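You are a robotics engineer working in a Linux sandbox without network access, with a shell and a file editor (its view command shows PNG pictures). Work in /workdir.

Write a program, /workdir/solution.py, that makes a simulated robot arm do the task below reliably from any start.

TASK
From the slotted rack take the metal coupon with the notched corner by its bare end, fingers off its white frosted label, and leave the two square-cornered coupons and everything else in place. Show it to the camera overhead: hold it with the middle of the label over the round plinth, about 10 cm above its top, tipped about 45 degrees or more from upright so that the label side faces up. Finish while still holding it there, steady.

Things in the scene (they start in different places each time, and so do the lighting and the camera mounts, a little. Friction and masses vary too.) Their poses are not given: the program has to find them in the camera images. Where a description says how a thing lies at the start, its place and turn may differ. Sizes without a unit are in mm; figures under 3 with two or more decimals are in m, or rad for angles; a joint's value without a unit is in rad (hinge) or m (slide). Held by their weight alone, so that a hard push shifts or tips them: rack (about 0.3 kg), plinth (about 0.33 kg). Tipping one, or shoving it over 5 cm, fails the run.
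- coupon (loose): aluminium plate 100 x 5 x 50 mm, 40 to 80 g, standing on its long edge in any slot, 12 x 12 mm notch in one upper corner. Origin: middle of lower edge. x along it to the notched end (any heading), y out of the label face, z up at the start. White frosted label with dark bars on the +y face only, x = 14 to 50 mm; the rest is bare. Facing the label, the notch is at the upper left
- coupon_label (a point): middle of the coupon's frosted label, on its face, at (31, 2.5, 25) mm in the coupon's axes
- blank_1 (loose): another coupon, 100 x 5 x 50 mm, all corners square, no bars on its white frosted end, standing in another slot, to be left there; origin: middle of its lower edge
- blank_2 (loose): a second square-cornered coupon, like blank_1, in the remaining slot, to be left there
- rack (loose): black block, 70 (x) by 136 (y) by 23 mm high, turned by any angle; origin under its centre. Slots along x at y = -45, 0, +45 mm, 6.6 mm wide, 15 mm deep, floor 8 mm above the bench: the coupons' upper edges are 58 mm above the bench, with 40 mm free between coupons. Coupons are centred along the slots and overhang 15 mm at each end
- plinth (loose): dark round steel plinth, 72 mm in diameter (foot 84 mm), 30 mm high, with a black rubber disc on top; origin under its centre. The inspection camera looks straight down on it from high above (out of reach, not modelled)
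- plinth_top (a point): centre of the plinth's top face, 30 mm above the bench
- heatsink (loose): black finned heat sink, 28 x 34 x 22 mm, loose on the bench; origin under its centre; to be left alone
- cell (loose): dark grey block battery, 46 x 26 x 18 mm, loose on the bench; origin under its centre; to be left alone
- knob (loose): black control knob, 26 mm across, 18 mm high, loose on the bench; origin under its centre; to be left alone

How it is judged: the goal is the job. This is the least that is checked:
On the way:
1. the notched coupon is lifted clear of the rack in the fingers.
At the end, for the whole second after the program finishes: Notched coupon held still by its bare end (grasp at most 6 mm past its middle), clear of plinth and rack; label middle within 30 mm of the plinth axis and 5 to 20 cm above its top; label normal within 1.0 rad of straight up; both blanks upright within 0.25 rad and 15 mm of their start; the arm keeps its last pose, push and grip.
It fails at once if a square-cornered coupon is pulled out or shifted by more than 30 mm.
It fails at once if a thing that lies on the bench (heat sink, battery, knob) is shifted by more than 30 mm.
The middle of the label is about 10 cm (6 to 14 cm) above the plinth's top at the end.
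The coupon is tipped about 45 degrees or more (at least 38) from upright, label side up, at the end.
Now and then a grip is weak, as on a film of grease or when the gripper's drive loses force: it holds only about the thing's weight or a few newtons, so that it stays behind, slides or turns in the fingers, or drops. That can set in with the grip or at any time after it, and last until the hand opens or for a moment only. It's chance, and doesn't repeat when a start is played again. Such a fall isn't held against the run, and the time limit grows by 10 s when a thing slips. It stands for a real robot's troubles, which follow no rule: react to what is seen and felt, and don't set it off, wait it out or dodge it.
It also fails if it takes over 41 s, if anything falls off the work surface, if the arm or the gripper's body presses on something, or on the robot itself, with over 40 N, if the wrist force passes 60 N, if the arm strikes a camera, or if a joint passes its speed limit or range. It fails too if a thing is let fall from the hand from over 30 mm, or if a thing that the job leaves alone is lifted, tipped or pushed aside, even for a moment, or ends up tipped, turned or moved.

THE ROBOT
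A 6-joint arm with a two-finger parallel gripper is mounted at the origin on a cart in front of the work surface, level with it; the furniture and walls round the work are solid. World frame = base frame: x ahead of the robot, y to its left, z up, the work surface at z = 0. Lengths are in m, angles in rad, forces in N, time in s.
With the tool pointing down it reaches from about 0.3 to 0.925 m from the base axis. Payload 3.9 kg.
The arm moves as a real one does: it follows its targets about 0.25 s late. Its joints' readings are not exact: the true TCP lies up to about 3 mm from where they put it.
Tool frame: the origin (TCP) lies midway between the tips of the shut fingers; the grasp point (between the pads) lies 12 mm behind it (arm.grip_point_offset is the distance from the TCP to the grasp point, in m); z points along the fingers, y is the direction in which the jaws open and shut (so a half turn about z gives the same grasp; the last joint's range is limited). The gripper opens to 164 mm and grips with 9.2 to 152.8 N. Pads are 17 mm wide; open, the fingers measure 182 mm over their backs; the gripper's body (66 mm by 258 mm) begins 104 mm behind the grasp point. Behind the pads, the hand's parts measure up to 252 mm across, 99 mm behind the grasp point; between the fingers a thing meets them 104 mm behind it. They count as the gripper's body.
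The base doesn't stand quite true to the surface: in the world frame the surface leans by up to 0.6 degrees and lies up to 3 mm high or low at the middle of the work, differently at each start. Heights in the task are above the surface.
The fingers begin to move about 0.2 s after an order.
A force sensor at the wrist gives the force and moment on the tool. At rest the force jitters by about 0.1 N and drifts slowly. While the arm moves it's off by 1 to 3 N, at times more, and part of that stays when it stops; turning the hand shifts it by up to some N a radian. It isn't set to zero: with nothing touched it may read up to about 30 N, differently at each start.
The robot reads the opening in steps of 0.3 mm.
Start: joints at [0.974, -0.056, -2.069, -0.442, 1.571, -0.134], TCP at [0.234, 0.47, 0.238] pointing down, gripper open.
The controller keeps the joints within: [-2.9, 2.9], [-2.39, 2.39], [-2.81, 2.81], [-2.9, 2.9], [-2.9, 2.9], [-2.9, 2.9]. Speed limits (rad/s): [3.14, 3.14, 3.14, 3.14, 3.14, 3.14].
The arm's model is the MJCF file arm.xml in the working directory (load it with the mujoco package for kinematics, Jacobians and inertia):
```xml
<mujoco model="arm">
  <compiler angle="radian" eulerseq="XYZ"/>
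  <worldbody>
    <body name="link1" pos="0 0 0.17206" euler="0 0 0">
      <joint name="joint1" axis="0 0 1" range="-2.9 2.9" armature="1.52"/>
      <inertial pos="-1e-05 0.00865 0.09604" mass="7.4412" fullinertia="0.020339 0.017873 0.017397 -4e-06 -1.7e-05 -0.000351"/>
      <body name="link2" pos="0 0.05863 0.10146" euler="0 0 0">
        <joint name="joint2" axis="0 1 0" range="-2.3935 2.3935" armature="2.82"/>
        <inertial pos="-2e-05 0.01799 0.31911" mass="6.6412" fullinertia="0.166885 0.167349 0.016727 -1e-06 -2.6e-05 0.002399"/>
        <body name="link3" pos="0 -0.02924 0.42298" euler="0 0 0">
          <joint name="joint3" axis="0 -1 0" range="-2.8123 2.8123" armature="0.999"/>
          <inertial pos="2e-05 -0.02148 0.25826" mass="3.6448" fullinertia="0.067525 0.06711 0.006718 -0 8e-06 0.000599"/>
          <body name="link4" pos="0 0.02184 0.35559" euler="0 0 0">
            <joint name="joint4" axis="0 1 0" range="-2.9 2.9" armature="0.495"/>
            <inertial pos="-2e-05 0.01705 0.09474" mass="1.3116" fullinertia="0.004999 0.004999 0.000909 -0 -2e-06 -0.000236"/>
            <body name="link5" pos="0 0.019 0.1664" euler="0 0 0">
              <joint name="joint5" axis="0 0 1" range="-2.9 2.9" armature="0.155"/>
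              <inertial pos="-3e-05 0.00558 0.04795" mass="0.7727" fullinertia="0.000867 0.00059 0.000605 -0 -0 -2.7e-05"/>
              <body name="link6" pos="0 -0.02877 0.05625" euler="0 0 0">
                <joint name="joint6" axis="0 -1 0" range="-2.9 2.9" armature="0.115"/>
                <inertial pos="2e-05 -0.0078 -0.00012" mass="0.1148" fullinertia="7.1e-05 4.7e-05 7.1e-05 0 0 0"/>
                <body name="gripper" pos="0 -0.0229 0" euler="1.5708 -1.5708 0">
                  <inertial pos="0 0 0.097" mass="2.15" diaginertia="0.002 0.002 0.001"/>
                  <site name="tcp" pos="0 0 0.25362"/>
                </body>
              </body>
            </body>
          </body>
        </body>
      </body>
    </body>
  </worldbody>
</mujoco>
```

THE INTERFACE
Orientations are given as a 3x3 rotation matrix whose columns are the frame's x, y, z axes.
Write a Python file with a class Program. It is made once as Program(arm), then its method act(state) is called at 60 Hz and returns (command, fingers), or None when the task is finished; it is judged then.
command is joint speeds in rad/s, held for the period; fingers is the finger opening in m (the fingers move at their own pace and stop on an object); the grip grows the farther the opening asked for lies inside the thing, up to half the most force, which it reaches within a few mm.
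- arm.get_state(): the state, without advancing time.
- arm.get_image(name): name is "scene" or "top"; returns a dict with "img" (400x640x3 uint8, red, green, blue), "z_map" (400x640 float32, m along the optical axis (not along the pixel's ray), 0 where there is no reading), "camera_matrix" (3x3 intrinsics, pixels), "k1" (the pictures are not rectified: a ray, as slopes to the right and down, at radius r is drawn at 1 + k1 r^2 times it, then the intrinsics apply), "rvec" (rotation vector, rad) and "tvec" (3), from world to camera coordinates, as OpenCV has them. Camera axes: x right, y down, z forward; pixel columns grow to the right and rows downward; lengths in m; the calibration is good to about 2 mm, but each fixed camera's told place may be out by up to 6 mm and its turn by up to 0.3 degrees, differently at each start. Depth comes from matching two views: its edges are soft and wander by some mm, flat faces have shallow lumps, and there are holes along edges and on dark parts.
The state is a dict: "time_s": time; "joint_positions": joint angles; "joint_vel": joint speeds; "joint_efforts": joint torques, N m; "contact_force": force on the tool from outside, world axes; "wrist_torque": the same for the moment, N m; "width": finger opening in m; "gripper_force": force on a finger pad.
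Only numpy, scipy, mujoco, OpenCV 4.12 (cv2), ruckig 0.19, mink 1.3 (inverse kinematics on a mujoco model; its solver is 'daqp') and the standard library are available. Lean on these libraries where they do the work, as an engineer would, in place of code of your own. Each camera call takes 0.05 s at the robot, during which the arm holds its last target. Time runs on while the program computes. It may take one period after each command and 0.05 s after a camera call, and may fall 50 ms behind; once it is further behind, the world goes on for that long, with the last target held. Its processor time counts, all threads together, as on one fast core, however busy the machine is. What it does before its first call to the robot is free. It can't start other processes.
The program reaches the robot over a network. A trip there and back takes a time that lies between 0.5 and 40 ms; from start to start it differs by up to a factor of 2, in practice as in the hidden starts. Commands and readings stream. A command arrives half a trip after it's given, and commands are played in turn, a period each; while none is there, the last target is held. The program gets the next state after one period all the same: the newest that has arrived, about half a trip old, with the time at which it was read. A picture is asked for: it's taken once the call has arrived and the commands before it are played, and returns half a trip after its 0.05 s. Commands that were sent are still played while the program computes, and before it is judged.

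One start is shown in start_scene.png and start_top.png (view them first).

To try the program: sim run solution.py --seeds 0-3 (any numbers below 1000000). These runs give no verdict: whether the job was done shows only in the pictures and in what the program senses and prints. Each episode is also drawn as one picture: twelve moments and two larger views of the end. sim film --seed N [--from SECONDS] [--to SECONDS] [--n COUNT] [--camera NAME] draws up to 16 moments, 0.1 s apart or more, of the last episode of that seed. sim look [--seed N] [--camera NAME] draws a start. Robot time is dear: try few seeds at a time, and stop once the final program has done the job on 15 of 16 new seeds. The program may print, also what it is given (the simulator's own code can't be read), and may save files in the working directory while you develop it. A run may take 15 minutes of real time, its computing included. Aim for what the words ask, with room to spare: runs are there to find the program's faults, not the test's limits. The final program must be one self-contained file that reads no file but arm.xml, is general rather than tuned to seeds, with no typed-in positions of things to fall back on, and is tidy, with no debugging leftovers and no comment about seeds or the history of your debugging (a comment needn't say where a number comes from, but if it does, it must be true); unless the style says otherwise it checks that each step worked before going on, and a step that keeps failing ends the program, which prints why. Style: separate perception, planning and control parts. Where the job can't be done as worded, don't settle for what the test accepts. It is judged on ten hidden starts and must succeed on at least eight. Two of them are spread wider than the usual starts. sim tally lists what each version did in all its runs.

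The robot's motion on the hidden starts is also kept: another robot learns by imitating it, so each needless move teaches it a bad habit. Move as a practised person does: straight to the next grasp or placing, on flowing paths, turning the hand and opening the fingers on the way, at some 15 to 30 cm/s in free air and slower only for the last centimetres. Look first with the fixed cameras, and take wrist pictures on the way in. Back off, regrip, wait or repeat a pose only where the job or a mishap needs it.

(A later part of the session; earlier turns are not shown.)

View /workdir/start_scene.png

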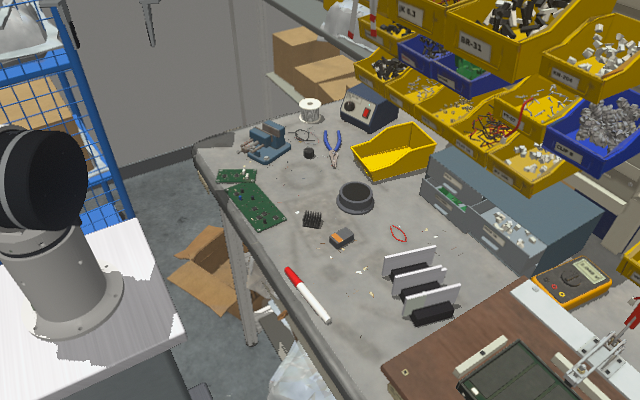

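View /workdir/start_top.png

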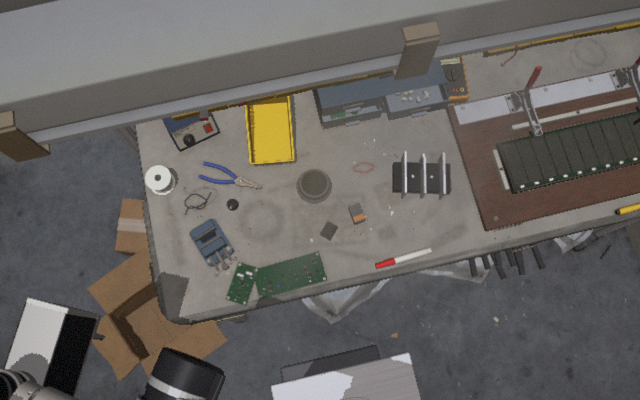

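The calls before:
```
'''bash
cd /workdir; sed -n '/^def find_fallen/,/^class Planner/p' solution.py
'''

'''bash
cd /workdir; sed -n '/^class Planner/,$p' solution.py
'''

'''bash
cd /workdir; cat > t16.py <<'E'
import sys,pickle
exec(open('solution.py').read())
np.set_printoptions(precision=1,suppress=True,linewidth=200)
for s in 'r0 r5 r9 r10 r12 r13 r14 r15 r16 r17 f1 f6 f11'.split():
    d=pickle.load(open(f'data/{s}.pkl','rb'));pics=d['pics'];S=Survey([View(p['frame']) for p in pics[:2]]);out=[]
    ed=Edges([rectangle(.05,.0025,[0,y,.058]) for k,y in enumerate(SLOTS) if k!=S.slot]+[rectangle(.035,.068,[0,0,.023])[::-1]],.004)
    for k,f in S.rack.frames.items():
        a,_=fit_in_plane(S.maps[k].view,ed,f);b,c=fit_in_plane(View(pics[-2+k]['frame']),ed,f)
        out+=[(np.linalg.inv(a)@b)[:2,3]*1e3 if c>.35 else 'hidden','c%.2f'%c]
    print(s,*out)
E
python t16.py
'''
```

```text
def find_fallen(survey, views, is_robot):
    """The notched coupon where it lies after a fall, or None."""
    fits = {}
    for camera, (bench, view) in enumerate(zip(survey.maps, views)):
        for changed in (brighter, nearer):
            fit = fit_face(bench, view, *new_patch(bench, view, changed, is_robot))
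            if fit is not None:
                fits[camera] = fit
                break
    if not fits:
        return None
    best, best_fit = max(fits.values(), key=lambda item: item[1])
    faces = {}
    for camera, (face, fit) in fits.items():
        face = face @ pose(rotation=turn(UP, np.pi * (face[:3, 0] @ best[:3, 0] < 0)))
        if fit >= 0.5 * best_fit and np.linalg.norm((face - best)[:3, 3]) < 0.02 and face[:3, 2] @ best[:3, 2] > 0.95:
            faces[camera] = face

    def marks(view, coupon, side):
        """How well the picture shows the notch, and the bars or none, where the pose has them."""
        def grey(xs, zs):
            return view.sample(view.project(apply(coupon, grid(xs, [side * COUPON_THICKNESS / 2], zs)))[None])[0]
        plain = np.median(grey(np.linspace(0.016, 0.046, 8), [0.004, 0.008, 0.034]))
        notch = np.abs(grey(np.linspace(0.042, 0.048, 4), np.linspace(0.042, 0.048, 4)) - plain).mean()
        bars = grey(np.linspace(0.023, 0.039, 12), np.linspace(0.019, 0.029, 4))
        return min(notch / plain, 0.3) + (2 * (0.9 - np.percentile(bars, 35) / plain) if side > 0 else 0)

    options = []
    for end, side in itertools.product((1, -1), repeat=2):
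        rotation = np.column_stack([[end, 0, 0], [0, 0, side], [0, -end * side, 0]])
        coupon = Sighting(faces).moved(pose(-rotation @ [0, side * COUPON_THICKNESS / 2, COUPON_HEIGHT / 2], rotation))
        options.append((sum(marks(views[camera], frame, side) for camera, frame in coupon.frames.items()), coupon))
    return max(options, key=lambda option: option[0])[1]


def find_in_hand(views, tools, hold, pad_middle):
    """The coupon's pose in the tool frame, allowing for a slide or turn between the pads, or None."""
    steps = np.arange(-44, 45) * 0.0025
    pivot = apply(np.linalg.inv(hold), pad_middle) * [1, 0, 1]
    plane = grid(steps, [0], steps)
    solid, free = np.zeros(len(plane), np.float32), np.zeros(len(plane), np.float32)
    for view, tool in zip(views, tools):
        world = apply(tool @ hold, plane + pivot)
        if abs(unit(world.mean(0) - view.centre) @ (tool @ hold)[:3, 1]) < 0.25:
            continue
        columns, rows = np.clip(np.rint(view.project(world)), 0, np.array(view.grey.shape[::-1]) - 1).astype(int).T
        depth = view.depth[rows, columns]
        beyond = depth - view.depth_of(world)
        solid += (depth > 0) & (np.abs(beyond) < 0.02)
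        free += beyond > 0.04
    at_hand = apply(hold, plane + pivot)
    solid[(np.abs(at_hand[:, 0]) < 0.016) & (at_hand[:, 2] < 0) | (at_hand[:, 2] < -0.09)] = 0
    evidence = (solid - free).reshape(len(steps), -1)

    middle = np.array([0, 0, COUPON_HEIGHT / 2])
    best = (-np.inf, None)
    for angle in np.radians(np.arange(-88, 89, 4)):
        rotation = turn([0, 1, 0], angle)
        outside = (np.abs(plane @ rotation) - [COUPON_LENGTH / 2, 1, COUPON_HEIGHT / 2]).max(1)
        inside = np.clip(0.5 - outside / 0.005, 0, 1).reshape(evidence.shape)
        score = cv2.filter2D(evidence, -1, inside / inside.sum(), borderType=cv2.BORDER_CONSTANT).ravel()
        shift = np.linalg.norm(plane + pivot - middle, axis=1)
        score = np.where(outside < 0.008, score, -1) - 0.02 * abs(angle) - 0.5 * shift
        if score.max() > best[0]:
            best = (score.max(), hold @ pose(plane[score.argmax()] + pivot - rotation @ middle, rotation))
    return best[1] if best[0] > 0.2 else None


# ------------------------------------------------------------------ planning

GRASP_ALONG = -0.020       # coupon x of the grasp; the label begins at +0.014
GRASP_DEPTH = 0.025        # how far the fingertips reach down the coupon's faces
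PINCH_OPENING = 0.036      # puts the fingers in the middle of the gaps between the coupons
TIP_GAP = 0.0018           # between the fingertips and what a fallen coupon lies on
SHOW_HEIGHT = 0.10
# Ways to show the label as (tip from upright, extra height, penalty); the second leaves more
# room under the hand.
SHOW_STYLES = ((np.radians(54), 0.0, 0.0), (np.radians(49), 0.01, 0.4))
FREE_SPEED, NEAR_SPEED, TURN_SPEED = 0.30, 0.08, 1.5
BODY_MARGIN, FINGER_MARGIN, SELF_MARGIN = 0.025, 0.012, 0.045
LEAST_ROOM, ROOM_IN_CLUTTER = 0.12, 0.6   # shares of a margin that must stay free
COUPON_BOX = (np.array([-0.05, -0.0025, 0]), np.array([0.05, 0.0025, 0.05]))
FINGER_BOX = (np.array([-0.0085, -0.0035, -0.116]), np.array([0.0085, 0.0035, 0]))
HAND_CORNERS = grid(*zip(*HAND_BODY))


class Kinematics:
    LIMITS = np.array([2.9, 2.39, 2.81, 2.9, 2.9, 2.9]) - 0.08

    def __init__(self):
        self.configuration = mink.Configuration(mujoco.MjModel.from_xml_path("arm.xml"))
        self.task = mink.FrameTask("tcp", "site", position_cost=1.0, orientation_cost=0.3)

    def tool(self, q):
        self.configuration.update(q)
        data = self.configuration.data
        return pose(data.site_xpos[0], data.site_xmat[0].reshape(3, 3))

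    def joint_centres(self, q):
        self.configuration.update(q)
        return self.configuration.data.xanchor.copy()

    def wrist_balls(self, q):
        """Centres of balls that cover joint 4 with its motor, and the link out to joint 6."""
        centres = self.joint_centres(q)
        motor = centres[3] - 0.08 * self.configuration.data.xaxis[3]
        return np.vstack([motor, np.linspace(centres[3], centres[4], 3), centres[5]])

    def solve(self, tool, seed):
        """Joint angles near the seed for a tool pose, or None."""
        self.task.set_target(mink.SE3.from_matrix(tool))
        q = np.array(seed, float)
        for _ in range(15):
            if np.abs(self.tool(q) - tool).max() < 5e-5:
                q[5] = (q[5] + np.pi) % (2 * np.pi) - np.pi
                return q if (np.abs(q) < self.LIMITS).all() else None
            step = mink.solve_ik(self.configuration, [self.task], 1.0, "daqp", damping=1e-6, limits=[])
            q = q + step * min(1.0, 1.0 / np.abs(step).max())
        return None


def box_distance(points, box):
    beyond = np.maximum(box[0] - points, points - box[1])
    return np.linalg.norm(np.maximum(beyond, 0), axis=-1) + np.minimum(beyond.max(-1), 0)


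class Obstacles:
    """Tells the room round the robot as the share of its margins that is free: 1 clear, 0 touching."""

    WRIST_RADII = np.array([0.07, 0.07, 0.05, 0.05, 0.06])
    COLUMN_RADIUS = 0.08

    def __init__(self, points):
        self.points, self.tree = points, cKDTree(points)

    def box_room(self, frame, box, margin):
        reach = np.linalg.norm(box[1] - box[0]) / 2 + margin
        near = self.points[self.tree.query_ball_point(apply(frame, (box[0] + box[1]) / 2), reach)]
        return box_distance((near - frame[:3, 3]) @ frame[:3, :3], box).min(initial=margin) / margin

    def body_room(self, tool):
        above_bench = apply(tool, HAND_CORNERS)[:, 2].min()
        return min(above_bench / BODY_MARGIN, self.box_room(tool, HAND_BODY, BODY_MARGIN))

    def finger_room(self, tool, opening):
        return min(self.box_room(tool @ pose([0, side * (opening / 2 + FINGER_BOX[1][1]), 0]), FINGER_BOX, FINGER_MARGIN)
                   for side in (-1, 1))

    def hand_room(self, tool, opening, hold=None):
        load = 1.0 if hold is None else self.box_room(tool @ hold, COUPON_BOX, FINGER_MARGIN)
        return min(self.body_room(tool), self.finger_room(tool, opening), load)

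    def arm_room(self, kinematics, q):
        centres, wrist = kinematics.joint_centres(q), kinematics.wrist_balls(q)
        column = np.vstack([np.linspace([0, 0, 0], centres[1], 6), np.linspace(centres[1], centres[2], 8)])
        to_self = np.linalg.norm(wrist[:, None] - column, axis=2).min(1) - self.COLUMN_RADIUS
        to_things = np.minimum(self.tree.query(wrist)[0], wrist[:, 2])
        return min((to_self - self.WRIST_RADII).min() / SELF_MARGIN,
                   (to_things - self.WRIST_RADII).min() / BODY_MARGIN, 1.0)


class Path:
    """The TCP runs along a B-spline while the hand turns as it would between two joint poses."""

    def __init__(self, kinematics, start, end, vias=()):
        """Each via is a control point of the spline and the share of the turn made by then."""
        self.kinematics, self.start, self.end = kinematics, start, end
        rows = [(kinematics.tool(start)[:3, 3], 0.0), *vias, (kinematics.tool(end)[:3, 3], 1.0)]
        degree = min(3, len(rows) - 1)
        knots = np.pad(np.linspace(0, 1, len(rows) - degree + 1), degree, mode="edge")
        curve = BSpline(knots, np.array([np.append(*row) for row in rows]), degree)
        self.shares, self.tools = [], []
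        for *position, share in curve(np.linspace(0, 1, 33)):
            self.shares.append(share)
            self.tools.append(pose(position, kinematics.tool(start + share * (end - start))[:3, :3]))

    @cached_property
    def joints(self):
        """Joint angles along the path, or None if the arm cannot follow it."""
        joints = [self.start]
        for advance, tool in zip(np.diff(self.shares), self.tools[1:]):
            seed = joints[-1] + advance * (self.end - self.start)
            q = self.kinematics.solve(tool, seed)
            if q is None or np.abs(q - seed).max() > 0.6:
                return None
            joints.append(q)
        return np.array(joints)

    def room(self, obstacles, opening, hold=None):
        room = min(obstacles.hand_room(tool, opening, hold) for tool in self.tools)
        if room < -0.1 or self.joints is None:
            return -np.inf
        return min(room, *(obstacles.arm_room(self.kinematics, q) for q in self.joints[::2]))

    def timed(self, first_speed=FREE_SPEED, last_speed=FREE_SPEED, top_speed=FREE_SPEED):
        """Joint targets, one per period, from rest to rest."""
        if self.joints is None:
            raise StepFailed("a path leaves the arm's reach")
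        joints, positions = self.joints, np.array(self.tools)[:, :3, 3]
        lengths = np.linalg.norm(np.diff(positions, axis=0), axis=1)
        covered = np.cumsum(lengths) - lengths / 2
        speed = np.minimum(first_speed + 2 * covered, last_speed + 2 * (lengths.sum() - covered))
        turns = np.abs(np.diff(joints, axis=0)).max(1)
        spans = ((lengths / np.minimum(speed, top_speed)) ** 4 + (turns / TURN_SPEED) ** 4) ** 0.25 + 1e-4
        times = np.append(0, np.cumsum(spans))

        request, profile = ruckig.InputParameter(1), ruckig.Trajectory(1)
        request.target_position = [times[-1]]
        request.max_velocity, request.max_acceleration, request.max_jerk = [1.0], [3.0], [20.0]
        ruckig.Ruckig(1).calculate(request, profile)
        ticks = np.minimum(np.arange(1, profile.duration / DT + 1) * DT, profile.duration)
        return CubicSpline(times, joints)([profile.at_time(t)[0][0] for t in ticks])


@dataclass
class Grasp:
    tool: np.ndarray        # tool pose on the coupon
    entry: np.ndarray       # from there back to where the last, straight stretch begins
    opening: float
    width: float            # of the coupon between the pads
    penalty: float          # grasps of equal penalty differ by a half turn of the hand


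def rack_grasps(coupon):
    """Pinches of a standing coupon's bare end: from above, or else leaning or from the end."""
    ways = ((0, False), (0, True), (0.35, False), (-0.35, False), (-0.35, True), (0.6, False), (-0.6, False))
    for penalty, (lean, from_end) in enumerate(ways):
        for half_turn in (0, np.pi):
            rotation = turn([0, 1, 0], lean) @ np.diag([1.0, -1, -1]) @ turn(UP, half_turn)
            tool = coupon @ pose([GRASP_ALONG, 0, COUPON_HEIGHT - GRASP_DEPTH], rotation)
            entry = coupon[:3, :3] @ ([-0.058, 0, 0.015] if from_end else [0, 0, GRASP_DEPTH + 0.02])
            yield Grasp(tool, entry, PINCH_OPENING, COUPON_THICKNESS, penalty)


def fallen_grasps(coupon, bench_level, obstacles):
    """Grasps of a fallen coupon's bare end, across its edges or its faces, with room for the fingers."""
    ways = []   # (jaw axis, finger direction, offset of the fingertips, way back, width), in the coupon's axes
    # Across the edges only with the label up: the hand cannot turn far enough to bring it up otherwise.
    for lean in (0, 0.35, -0.35) if coupon[2, 1] > 0.5 else ():
        back = np.array([0, 1, 0])
        height = TIP_GAP - COUPON_THICKNESS / 2 + FINGER_BOX[1][0] * abs(np.sin(lean))
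        ways.append((UP, turn(UP, lean) @ -back, height * back, back, COUPON_HEIGHT))
    for angle in np.radians([0, 180, 45, 135, 90]):
        back = turn([0, 1, 0], -angle) @ UP
        ways.append(([0, 1, 0], -back, 0.003 * back, back, COUPON_THICKNESS))

    def placings(jaws, fingers, offset, entry, width):
        rotation = np.column_stack([np.cross(jaws, fingers), jaws, fingers])
        for spare, along in itertools.product((0.024, 0.014, 0.008), (-0.026, -0.040, -0.014)):
            tool, opening = coupon @ pose(offset + [along, 0, COUPON_HEIGHT / 2], rotation), width + spare
            if tool[2, 2] < -0.3 and tool[2, 3] - abs(tool[2, 1]) * opening / 2 > bench_level + TIP_GAP / 2:
                room = min(obstacles.finger_room(pose(share * entry) @ tool, opening) for share in (0, 0.3, 0.6, 1))
                yield room, (tool, opening)

    for penalty, (jaws, fingers, offset, back, width) in enumerate(ways):
        entry = 0.045 * coupon[:3, :3] @ back
        room, placing = best_of(placings(jaws, fingers, offset, entry, width), ample=0.45)
        if room > LEAST_ROOM:
            for half_turn in (0, np.pi):
                yield Grasp(placing[0] @ pose(rotation=turn(UP, half_turn)), entry, placing[1], width, penalty)


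def best_of(options, ample=0.85):
    """The first (room, choice) with ample room, or else the one with the most."""
    best = (-np.inf, None)
    for room, choice in options:
        if room > ample:
            return room, choice
        if room > best[0] + 0.1:
            best = (room, choice)
    return best


class Planner:
```

```text
class Planner:
    def __init__(self, kinematics):
        self.kinematics = kinematics

    def is_robot(self, points, q):
        """Which of the points lie on the robot's own hand and arm."""
        tool, centres = self.kinematics.tool(q), self.kinematics.joint_centres(q)
        links = np.vstack([np.linspace(centres[k], centres[k + 1], 6) for k in (1, 2, 3, 4)])
        hand = (HAND_BODY[0], HAND_BODY[1] * [1, 1, 0])
        return ((box_distance(apply(np.linalg.inv(tool), points), hand) < 0.03)
                | (cKDTree(links).query(points)[0] < 0.16))

    def reach(self, tool, q):
        """Joint angles for a tool pose, from a seed that already faces it."""
        seed = q.copy()
        position = self.kinematics.tool(q)[:3, 3]
        seed[0] += np.arctan2(tool[1, 3], tool[0, 3]) - np.arctan2(position[1], position[0])
        seed[5] += Rotation.from_matrix(self.kinematics.tool(seed)[:3, :3].T @ tool[:3, :3]).as_rotvec()[2]
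        return self.kinematics.solve(tool, seed)

    @staticmethod
    def show_tools(hold, target, step):
        """(penalty, tool pose) pairs that put the label on the target, tipped up, in any heading."""
        down = np.diag([1.0, -1, -1])
        normal = down @ hold[:3, 1]
        level = turn(UP, -np.arctan2(normal[1], normal[0])) @ down
        for (tip, height, penalty), heading in itertools.product(SHOW_STYLES, np.radians(np.arange(0, 360, step))):
            rotation = turn(UP, heading) @ turn([0, -1, 0], max(0, tip - np.arcsin(np.clip(normal[2], -1, 1)))) @ level
            yield penalty, pose(target + height * UP - rotation @ apply(hold, LABEL_MIDDLE), rotation)

    def show_poses(self, q, hold, target, obstacles, opening, step=15):
        """(effort, joint angles) for showing the label, with the least effort first."""
        found = []
        for penalty, tool in self.show_tools(hold, target, step):
            room = obstacles.hand_room(tool, opening, hold)
            end = self.reach(tool, q) if room > 0.4 else None
            if end is None:
                continue
            room = min(room, obstacles.arm_room(self.kinematics, end))
            hides_label = np.linalg.norm((self.kinematics.wrist_balls(end)[:3] - target)[:, :2], axis=1).min() < 0.08
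            if room > 0.4:
                effort = np.linalg.norm((end - q) * [2, 2, 2, 1.5, 1, 0.7])
                found.append((effort + penalty + 5 * (1 - room) + 3 * hides_label, end))
        return sorted(found, key=lambda item: item[0])

    def approach(self, q, grasps, coupon, target, obstacles, least_room=LEAST_ROOM):
        """Choose a grasp that also suits showing; return it and the path to its entry."""
        def routes(grasp, end):
            start, entry = self.kinematics.tool(q)[:3, 3], grasp.tool[:3, 3] + grasp.entry
            back, inward = unit(grasp.entry), unit(entry * [-1, -1, 0])
            if np.linalg.norm(entry - start) < 0.08:
                path = Path(self.kinematics, q, end)
                yield path.room(obstacles, grasp.opening), path
            for lead, pull in ((0.08, 0), (0.05, 0.08), (0.025, 0.12), (0.01, 0.18)):
                turn_in = entry + lead * back + pull / 4 * inward
                before = (start + 2 * turn_in) / 3 + pull * inward
                before[2] = max(before[2], turn_in[2], 0.10)
                path = Path(self.kinematics, q, end, [(before, 0.85), (turn_in, 1), (entry + lead / 3 * back, 1)])
                yield path.room(obstacles, grasp.opening), path

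        def options():
            for _, group in itertools.groupby(grasps, lambda grasp: grasp.penalty):
                ranked = []
                for grasp in group:
                    end = self.reach(pose(grasp.entry) @ grasp.tool, q)
                    if end is None or min(obstacles.body_room(grasp.tool),
                                          obstacles.arm_room(self.kinematics, end)) < least_room:
                        continue
                    shows = self.show_poses(end, np.linalg.inv(grasp.tool) @ coupon, target, obstacles, grasp.width, 30)
                    if shows:
                        ranked.append((shows[0][0] + 0.35 * abs(end[5] - q[5]), grasp, end))
                for _, grasp, end in sorted(ranked, key=lambda item: item[0]):
                    room, path = best_of(routes(grasp, end))
                    yield min(room, obstacles.body_room(grasp.tool)), (grasp, path)

        room, choice = best_of(options())
        if room < least_room:
            lie = ", which lies label down" if coupon[2, 1] < -0.5 else ""
            raise StepFailed(f"there is no room for a grasp from which to show the coupon{lie}")
        return choice

    def straight(self, q, tool):
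        end = self.kinematics.solve(tool, q)
        if end is None:
            raise StepFailed("a pose is out of reach")
        return Path(self.kinematics, q, end)

    def depart(self, q, ends, obstacles, opening, hold=None):
        """The path to one of the ends that first rises clear, or where there is no headroom, slides out."""
        tool = self.kinematics.tool(q)
        start, inward = tool[:3, 3], unit(tool[:3, 3] * [-1, -1, 0])
        along = unit(np.cross(tool[:3, 1], UP))
        exits = [[0.035 * UP, 0.08 * UP, 0.125 * UP],
                 [0.025 * UP, 0.05 * UP, 0.075 * UP, 0.08 * UP + 0.08 * inward]]
        for way in (along, -along):
            exits.append([0.012 * UP, 0.024 * UP, 0.032 * UP, 0.035 * UP + 0.06 * way,
                          0.04 * UP + 0.12 * way + 0.03 * inward, 0.09 * UP + 0.12 * way + 0.10 * inward])
        if start[2] > 0.10:
            exits.insert(0, [0.02 * UP])

        def options():
            for steps, end in itertools.product(exits, ends):
                finish = self.kinematics.tool(end)[:3, 3]
                between = (start + steps[-1] + finish) / 2
                between[2] = max(between[2], finish[2] + 0.01)
                path = Path(self.kinematics, q, end, [(start + step, 0) for step in steps] + [(between, 0.5)])
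                yield path.room(obstacles, opening, hold), path

        room, path = best_of(options())
        if room < min(LEAST_ROOM, obstacles.hand_room(tool, opening, hold) - 0.1):
            raise StepFailed("there is no free way on from the grasp")
        return path

    def carry(self, q, hold, target, obstacles, opening):
        """The path that lifts the coupon and swings it over the plinth."""
        shows = self.show_poses(q, hold, target, obstacles, opening)[:4]
        return self.depart(q, [end for _, end in shows], obstacles, opening, hold)

    def stand_aside(self, q, home, obstacles, opening):
        """The path towards the start pose, just far enough to give the cameras a free view."""
        here, there = self.kinematics.tool(q)[:3, 3], self.kinematics.tool(home)[:3, 3]
        remaining = np.arctan2(there[1], there[0]) - np.arctan2(here[1], here[0])
        end = home.copy()
        end[0] -= np.sign(remaining) * max(0, abs(remaining) - 0.8)
        end[5] = q[5]
        return self.depart(q, [end], obstacles, opening)


# ------------------------------------------------------------------- control


class Control:
    """Streams joint targets and finger orders. Its generators yield one joint speed per period."""

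    PICTURE_AGE = 0.05     # s from a picture to the first state after it
    FIRM_GRIP = 12.0       # N

    def __init__(self, arm, kinematics):
        self.arm, self.kinematics = arm, kinematics
        self.state = arm.get_state()
        self.target = np.array(self.state["joint_positions"])
        self.speed = np.zeros(6)
        self.fingers = self.state["width"]

    def step(self, target):
        self.speed, self.target = (target - self.target) / DT, target
        return self.speed

    def brake(self):
        for speed in np.linspace(self.speed, np.zeros(6), 8)[1:]:
            yield self.step(self.target + speed * DT)

    def play(self, targets, stop=lambda: False, force_limit=25.0):
        """Follow the targets; brake and return False if stop() is true or the hand meets something."""
        unloaded, recent = np.array(self.state["contact_force"]), deque(maxlen=4)
        for target in targets:
            recent.append(self.state["contact_force"] - unloaded)
            if stop() or np.linalg.norm(np.sum(recent, 0)) > force_limit * recent.maxlen:
                yield from self.brake()
                return False
            yield self.step(target)
        return True

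    def wait(self, until, limit):
        for _ in range(round(limit / DT)):
            if until():
                return True
            yield self.step(self.target)
        return False

    def pause(self, duration):
        yield from self.wait(lambda: False, duration)

    def lag(self):
        """How far the TCP still is from its target."""
        return np.linalg.norm((self.kinematics.tool(self.target)
                               - self.kinematics.tool(self.state["joint_positions"]))[:3, 3])

    def look(self):
        """A picture from each camera, and the tool's pose in each."""
        views, tools = [], []
        for name in CAMERAS:
            views.append(View(self.arm.get_image(name)))
            self.state = self.arm.get_state()
            tools.append(self.kinematics.tool(self.state["joint_positions"]
                                              - self.PICTURE_AGE * self.state["joint_vel"]))
        return views, tools

    def holds(self, width):
        return abs(self.state["width"] - width) < 0.0015 + 0.1 * width

    def grips_firmly(self):
        return self.state["gripper_force"] > self.FIRM_GRIP

    def start_closing(self, width):
        """Order a full squeeze on the coupon's faces, but only a touch on its thin edges."""
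        self.fingers = 0.0 if width == COUPON_THICKNESS else width - 0.001

    def tighten(self, width):
        """Wait for the fingers to arrive, then close them further until the grip is firm."""
        yield from self.wait(lambda: self.grips_firmly() or self.state["width"] < width, 1.0)
        for _ in range(round(1.2 / DT)):
            if self.grips_firmly():
                return
            self.fingers = max(0.0, self.fingers - 0.004 * DT)
            yield self.step(self.target)

    def set_fingers(self, opening):
        self.fingers = opening
        yield from self.wait(lambda: abs(self.state["width"] - opening) < 0.002, 1.5)


# ------------------------------------------------------------------- the job


class Mishap(Exception):
    """The coupon was missed or lost; it has to be looked for and taken again."""


class Program:
    ATTEMPTS = 4
    LIFT_OFF_PERIODS = 21  # the coupon is still in its slot after a stop within these

    def __init__(self, arm):
        self.kinematics = Kinematics()
        self.planner = Planner(self.kinematics)
        self.pad_middle = np.array([0, 0, -arm.grip_point_offset])
        self.control = Control(arm, self.kinematics)
        self.home = self.control.target.copy()
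        self.hand_offsets = {}
        self.steps = self.run()

    def act(self, state):
        self.control.state = state
        try:
            return next(self.steps), self.control.fingers
        except StopIteration:
            return None
        except StepFailed as reason:
            print(f"Stopped: {reason}.")
            return None

    def run(self):
        views, _ = self.control.look()
        survey = Survey(views)
        target = survey.plinth_top + SHOW_HEIGHT * UP
        points = self.surroundings(views, survey)
        coupon, in_slot = survey.coupon, True
        for attempt in range(1, self.ATTEMPTS + 1):
            if in_slot:
                before = Obstacles(np.vstack([points, survey.coupon_tops(with_target=True)]))
                after = Obstacles(np.vstack([points, survey.coupon_tops(with_target=False)]))
                grasps, least_room = rack_grasps(coupon.mean()), LEAST_ROOM
            else:
                seen = np.vstack([points, self.surroundings(views, survey)])
                seen = seen[box_distance(apply(np.linalg.inv(coupon.mean()), seen), COUPON_BOX) > 0.008]
                before = after = Obstacles(np.vstack([seen, survey.coupon_tops(with_target=False),
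                                                      survey.rack_and_plinth()]))
                grasps, least_room = fallen_grasps(coupon.mean(), survey.bench_level(coupon), after), ROOM_IN_CLUTTER
            grasp, path = self.planner.approach(self.control.target, grasps, coupon.mean(), target, before, least_room)
            hold = np.linalg.inv(grasp.tool) @ coupon.mean()
            try:
                correction = yield from self.reach_in(coupon, grasp, path)
                yield from self.grip_and_carry(grasp, hold, target + correction, after)
                yield from self.present(grasp, hold, target + correction)
                return
            except Mishap as mishap:
                print(f"Attempt {attempt}: {mishap}.")
            if attempt < self.ATTEMPTS:
                views, coupon, in_slot = yield from self.search(survey, grasp, after)
        raise StepFailed("the coupon could not be taken and kept")

    def surroundings(self, views, survey):
        points = survey.apart_from_rack(np.vstack([solid_points(view) for view in views]))
        return points[~self.is_robot(points)]

    def is_robot(self, points):
        return self.planner.is_robot(points, self.control.state["joint_positions"])

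    def reach_in(self, coupon, grasp, path):
        """Bring the open fingers round the coupon, lined up by a look at the hand on the way."""
        control, planner = self.control, self.planner
        control.fingers = grasp.opening
        if not (yield from control.play(path.timed(last_speed=0.12))):
            raise StepFailed("the arm met something on its way to the coupon")
        for _ in range(2):
            correction, self.hand_offsets = coupon.line_up(*control.look())
            if self.hand_offsets:
                break
        else:
            print("The hand was not made out in the pictures; trusting the cameras' calibration.")
        yield from control.wait(lambda: abs(control.state["width"] - grasp.opening) < 0.004, 1.0)
        tool = pose(correction) @ grasp.tool
        targets = planner.straight(control.target, tool).timed(NEAR_SPEED, NEAR_SPEED)
        if not (yield from control.play(targets, force_limit=8.0)):
            raise Mishap("a finger met something")
        return correction

    def grip_and_carry(self, grasp, hold, target, obstacles):
        """Close the fingers and lift; a grip that fades before the coupon is up is taken afresh."""
        control = self.control
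        at_grasp = control.target
        control.start_closing(grasp.width)
        yield from control.pause(0.1)
        targets = self.planner.carry(at_grasp, hold, target, obstacles, grasp.width).timed(NEAR_SPEED)
        lift_off, onward = np.split(targets, [self.LIFT_OFF_PERIODS])
        for regrips_left in (2, 1, 0):
            yield from control.tighten(grasp.width)
            yield from control.wait(lambda: control.holds(grasp.width), 0.2)
            if not control.holds(grasp.width):
                raise Mishap("the fingers did not close on the coupon")
            for step in itertools.takewhile(lambda _: control.grips_firmly(), lift_off):
                yield control.step(step)
            if control.grips_firmly():
                break
            if not regrips_left:
                raise StepFailed("the gripper does not get a firm grip")
            print("The grip is weak; gripping again.")
            yield from control.set_fingers(min(grasp.opening, grasp.width + 0.012))
            yield from control.play(self.planner.straight(control.target, self.kinematics.tool(at_grasp)).timed())
            control.start_closing(grasp.width)
        yield from self.move_holding(onward, grasp)

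    def move_holding(self, targets, grasp):
        control = self.control
        arrived = yield from control.play(targets, stop=lambda: not control.holds(grasp.width))
        if arrived:
            yield from control.wait(lambda: control.lag() < 0.002 or not control.holds(grasp.width), 1.0)
        if not control.holds(grasp.width):
            raise Mishap("the coupon slipped out of the fingers")
        if not arrived:
            raise StepFailed("the arm met something while carrying the coupon")

    def present(self, grasp, hold, target):
        """Check that the coupon sits still in the hand, and put its label right if it has slipped."""
        control = self.control
        was_weak = False
        for _ in range(6):
            views, tools = control.look()
            as_seen = [pose(self.hand_offsets.get(camera, 0)) @ tool for camera, tool in enumerate(tools)]
            seen = find_in_hand(views, as_seen, hold, self.pad_middle)
            if seen is None:
                print("The coupon is felt in the fingers but not seen there.")
                seen = hold
            slip = np.linalg.norm(apply(seen, LABEL_MIDDLE) - apply(hold, LABEL_MIDDLE))
            miss = target - apply(tools[-1] @ seen, LABEL_MIDDLE)
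            newly_weak = not (control.grips_firmly() or was_weak)
            hold, was_weak = seen, not control.grips_firmly()
            if np.linalg.norm(miss[:2]) > 0.012 or abs(miss[2]) > 0.02:
                print("The coupon has moved in the fingers; putting the label back over the plinth.")
                path = self.planner.straight(control.target, pose(miss) @ self.kinematics.tool(control.target))
                yield from self.move_holding(path.timed(top_speed=0.15), grasp)
            elif slip > 0.006 or newly_weak:
                yield from self.move_holding([control.target] * 24, grasp)
            else:
                yield from self.move_holding([control.target], grasp)
                if apply(np.linalg.inv(hold), self.pad_middle)[0] > 0.005:
                    raise StepFailed("the coupon has slid so that the fingers are at its label")
                tip = np.degrees(np.arcsin(min(1.0, (tools[-1] @ hold)[2, 1])))
                print(f"Showing the label {1000 * np.linalg.norm(miss[:2]):.0f} mm from the plinth's axis, "
                      f"{1000 * (SHOW_HEIGHT - miss[2]):.0f} mm above its top, tipped {tip:.0f} degrees.")
                return
        raise StepFailed("the coupon does not come to rest in the fingers")

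    def search(self, survey, grasp, obstacles):
        """Open the hand and find the coupon again, standing aside if the cameras need it."""
        control = self.control
        yield from control.set_fingers(grasp.opening)
        views, _ = control.look()
        coupon = find_in_slot(survey, views)
        if coupon:
            return views, coupon, True
        path = self.planner.stand_aside(control.target, self.home, obstacles, grasp.opening)
        if not (yield from control.play(path.timed(NEAR_SPEED))):
            raise StepFailed("the arm met something while standing aside")
        for _ in range(3):
            views, _ = control.look()
            standing = find_in_slot(survey, views)
            coupon = standing or find_fallen(survey, views, self.is_robot)
            if coupon:
                return views, coupon, standing is not None
        raise StepFailed("the coupon is nowhere to be seen")
```

```text
r0 [-0.1  1. ] c0.52 hidden c0.15
r5 [-0.4  2.7] c0.63 hidden c0.18
r9 [ 0.1 -0.1] c0.53 [ 0.3 -0.1] c0.72
r10 [0.1 0.4] c0.60 [0.2 0.2] c0.59
r12 [0.  0.3] c0.43 [0.1 0.3] c0.73
r13 [-0.2 -0. ] c0.46 hidden c0.15
r14 [ 0.2 -0. ] c0.45 [ 0.4 -0. ] c0.85
r15 [-17.    0.9] c0.67 [-0.2  1.2] c0.67
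r16 [-7.9  0.2] c0.44 hidden c0.28
r17 [-0.1 -0. ] c0.55 [-0.3 -0.2] c0.66
f1 [ 0.3 -0.4] c0.50 [ 0.3 -0.4] c0.81
f6 [0.2 0.2] c0.59 [0.4 0. ] c0.75
f11 [-0.3  0.6] c0.56 [-0.1  0.7] c0.90
```

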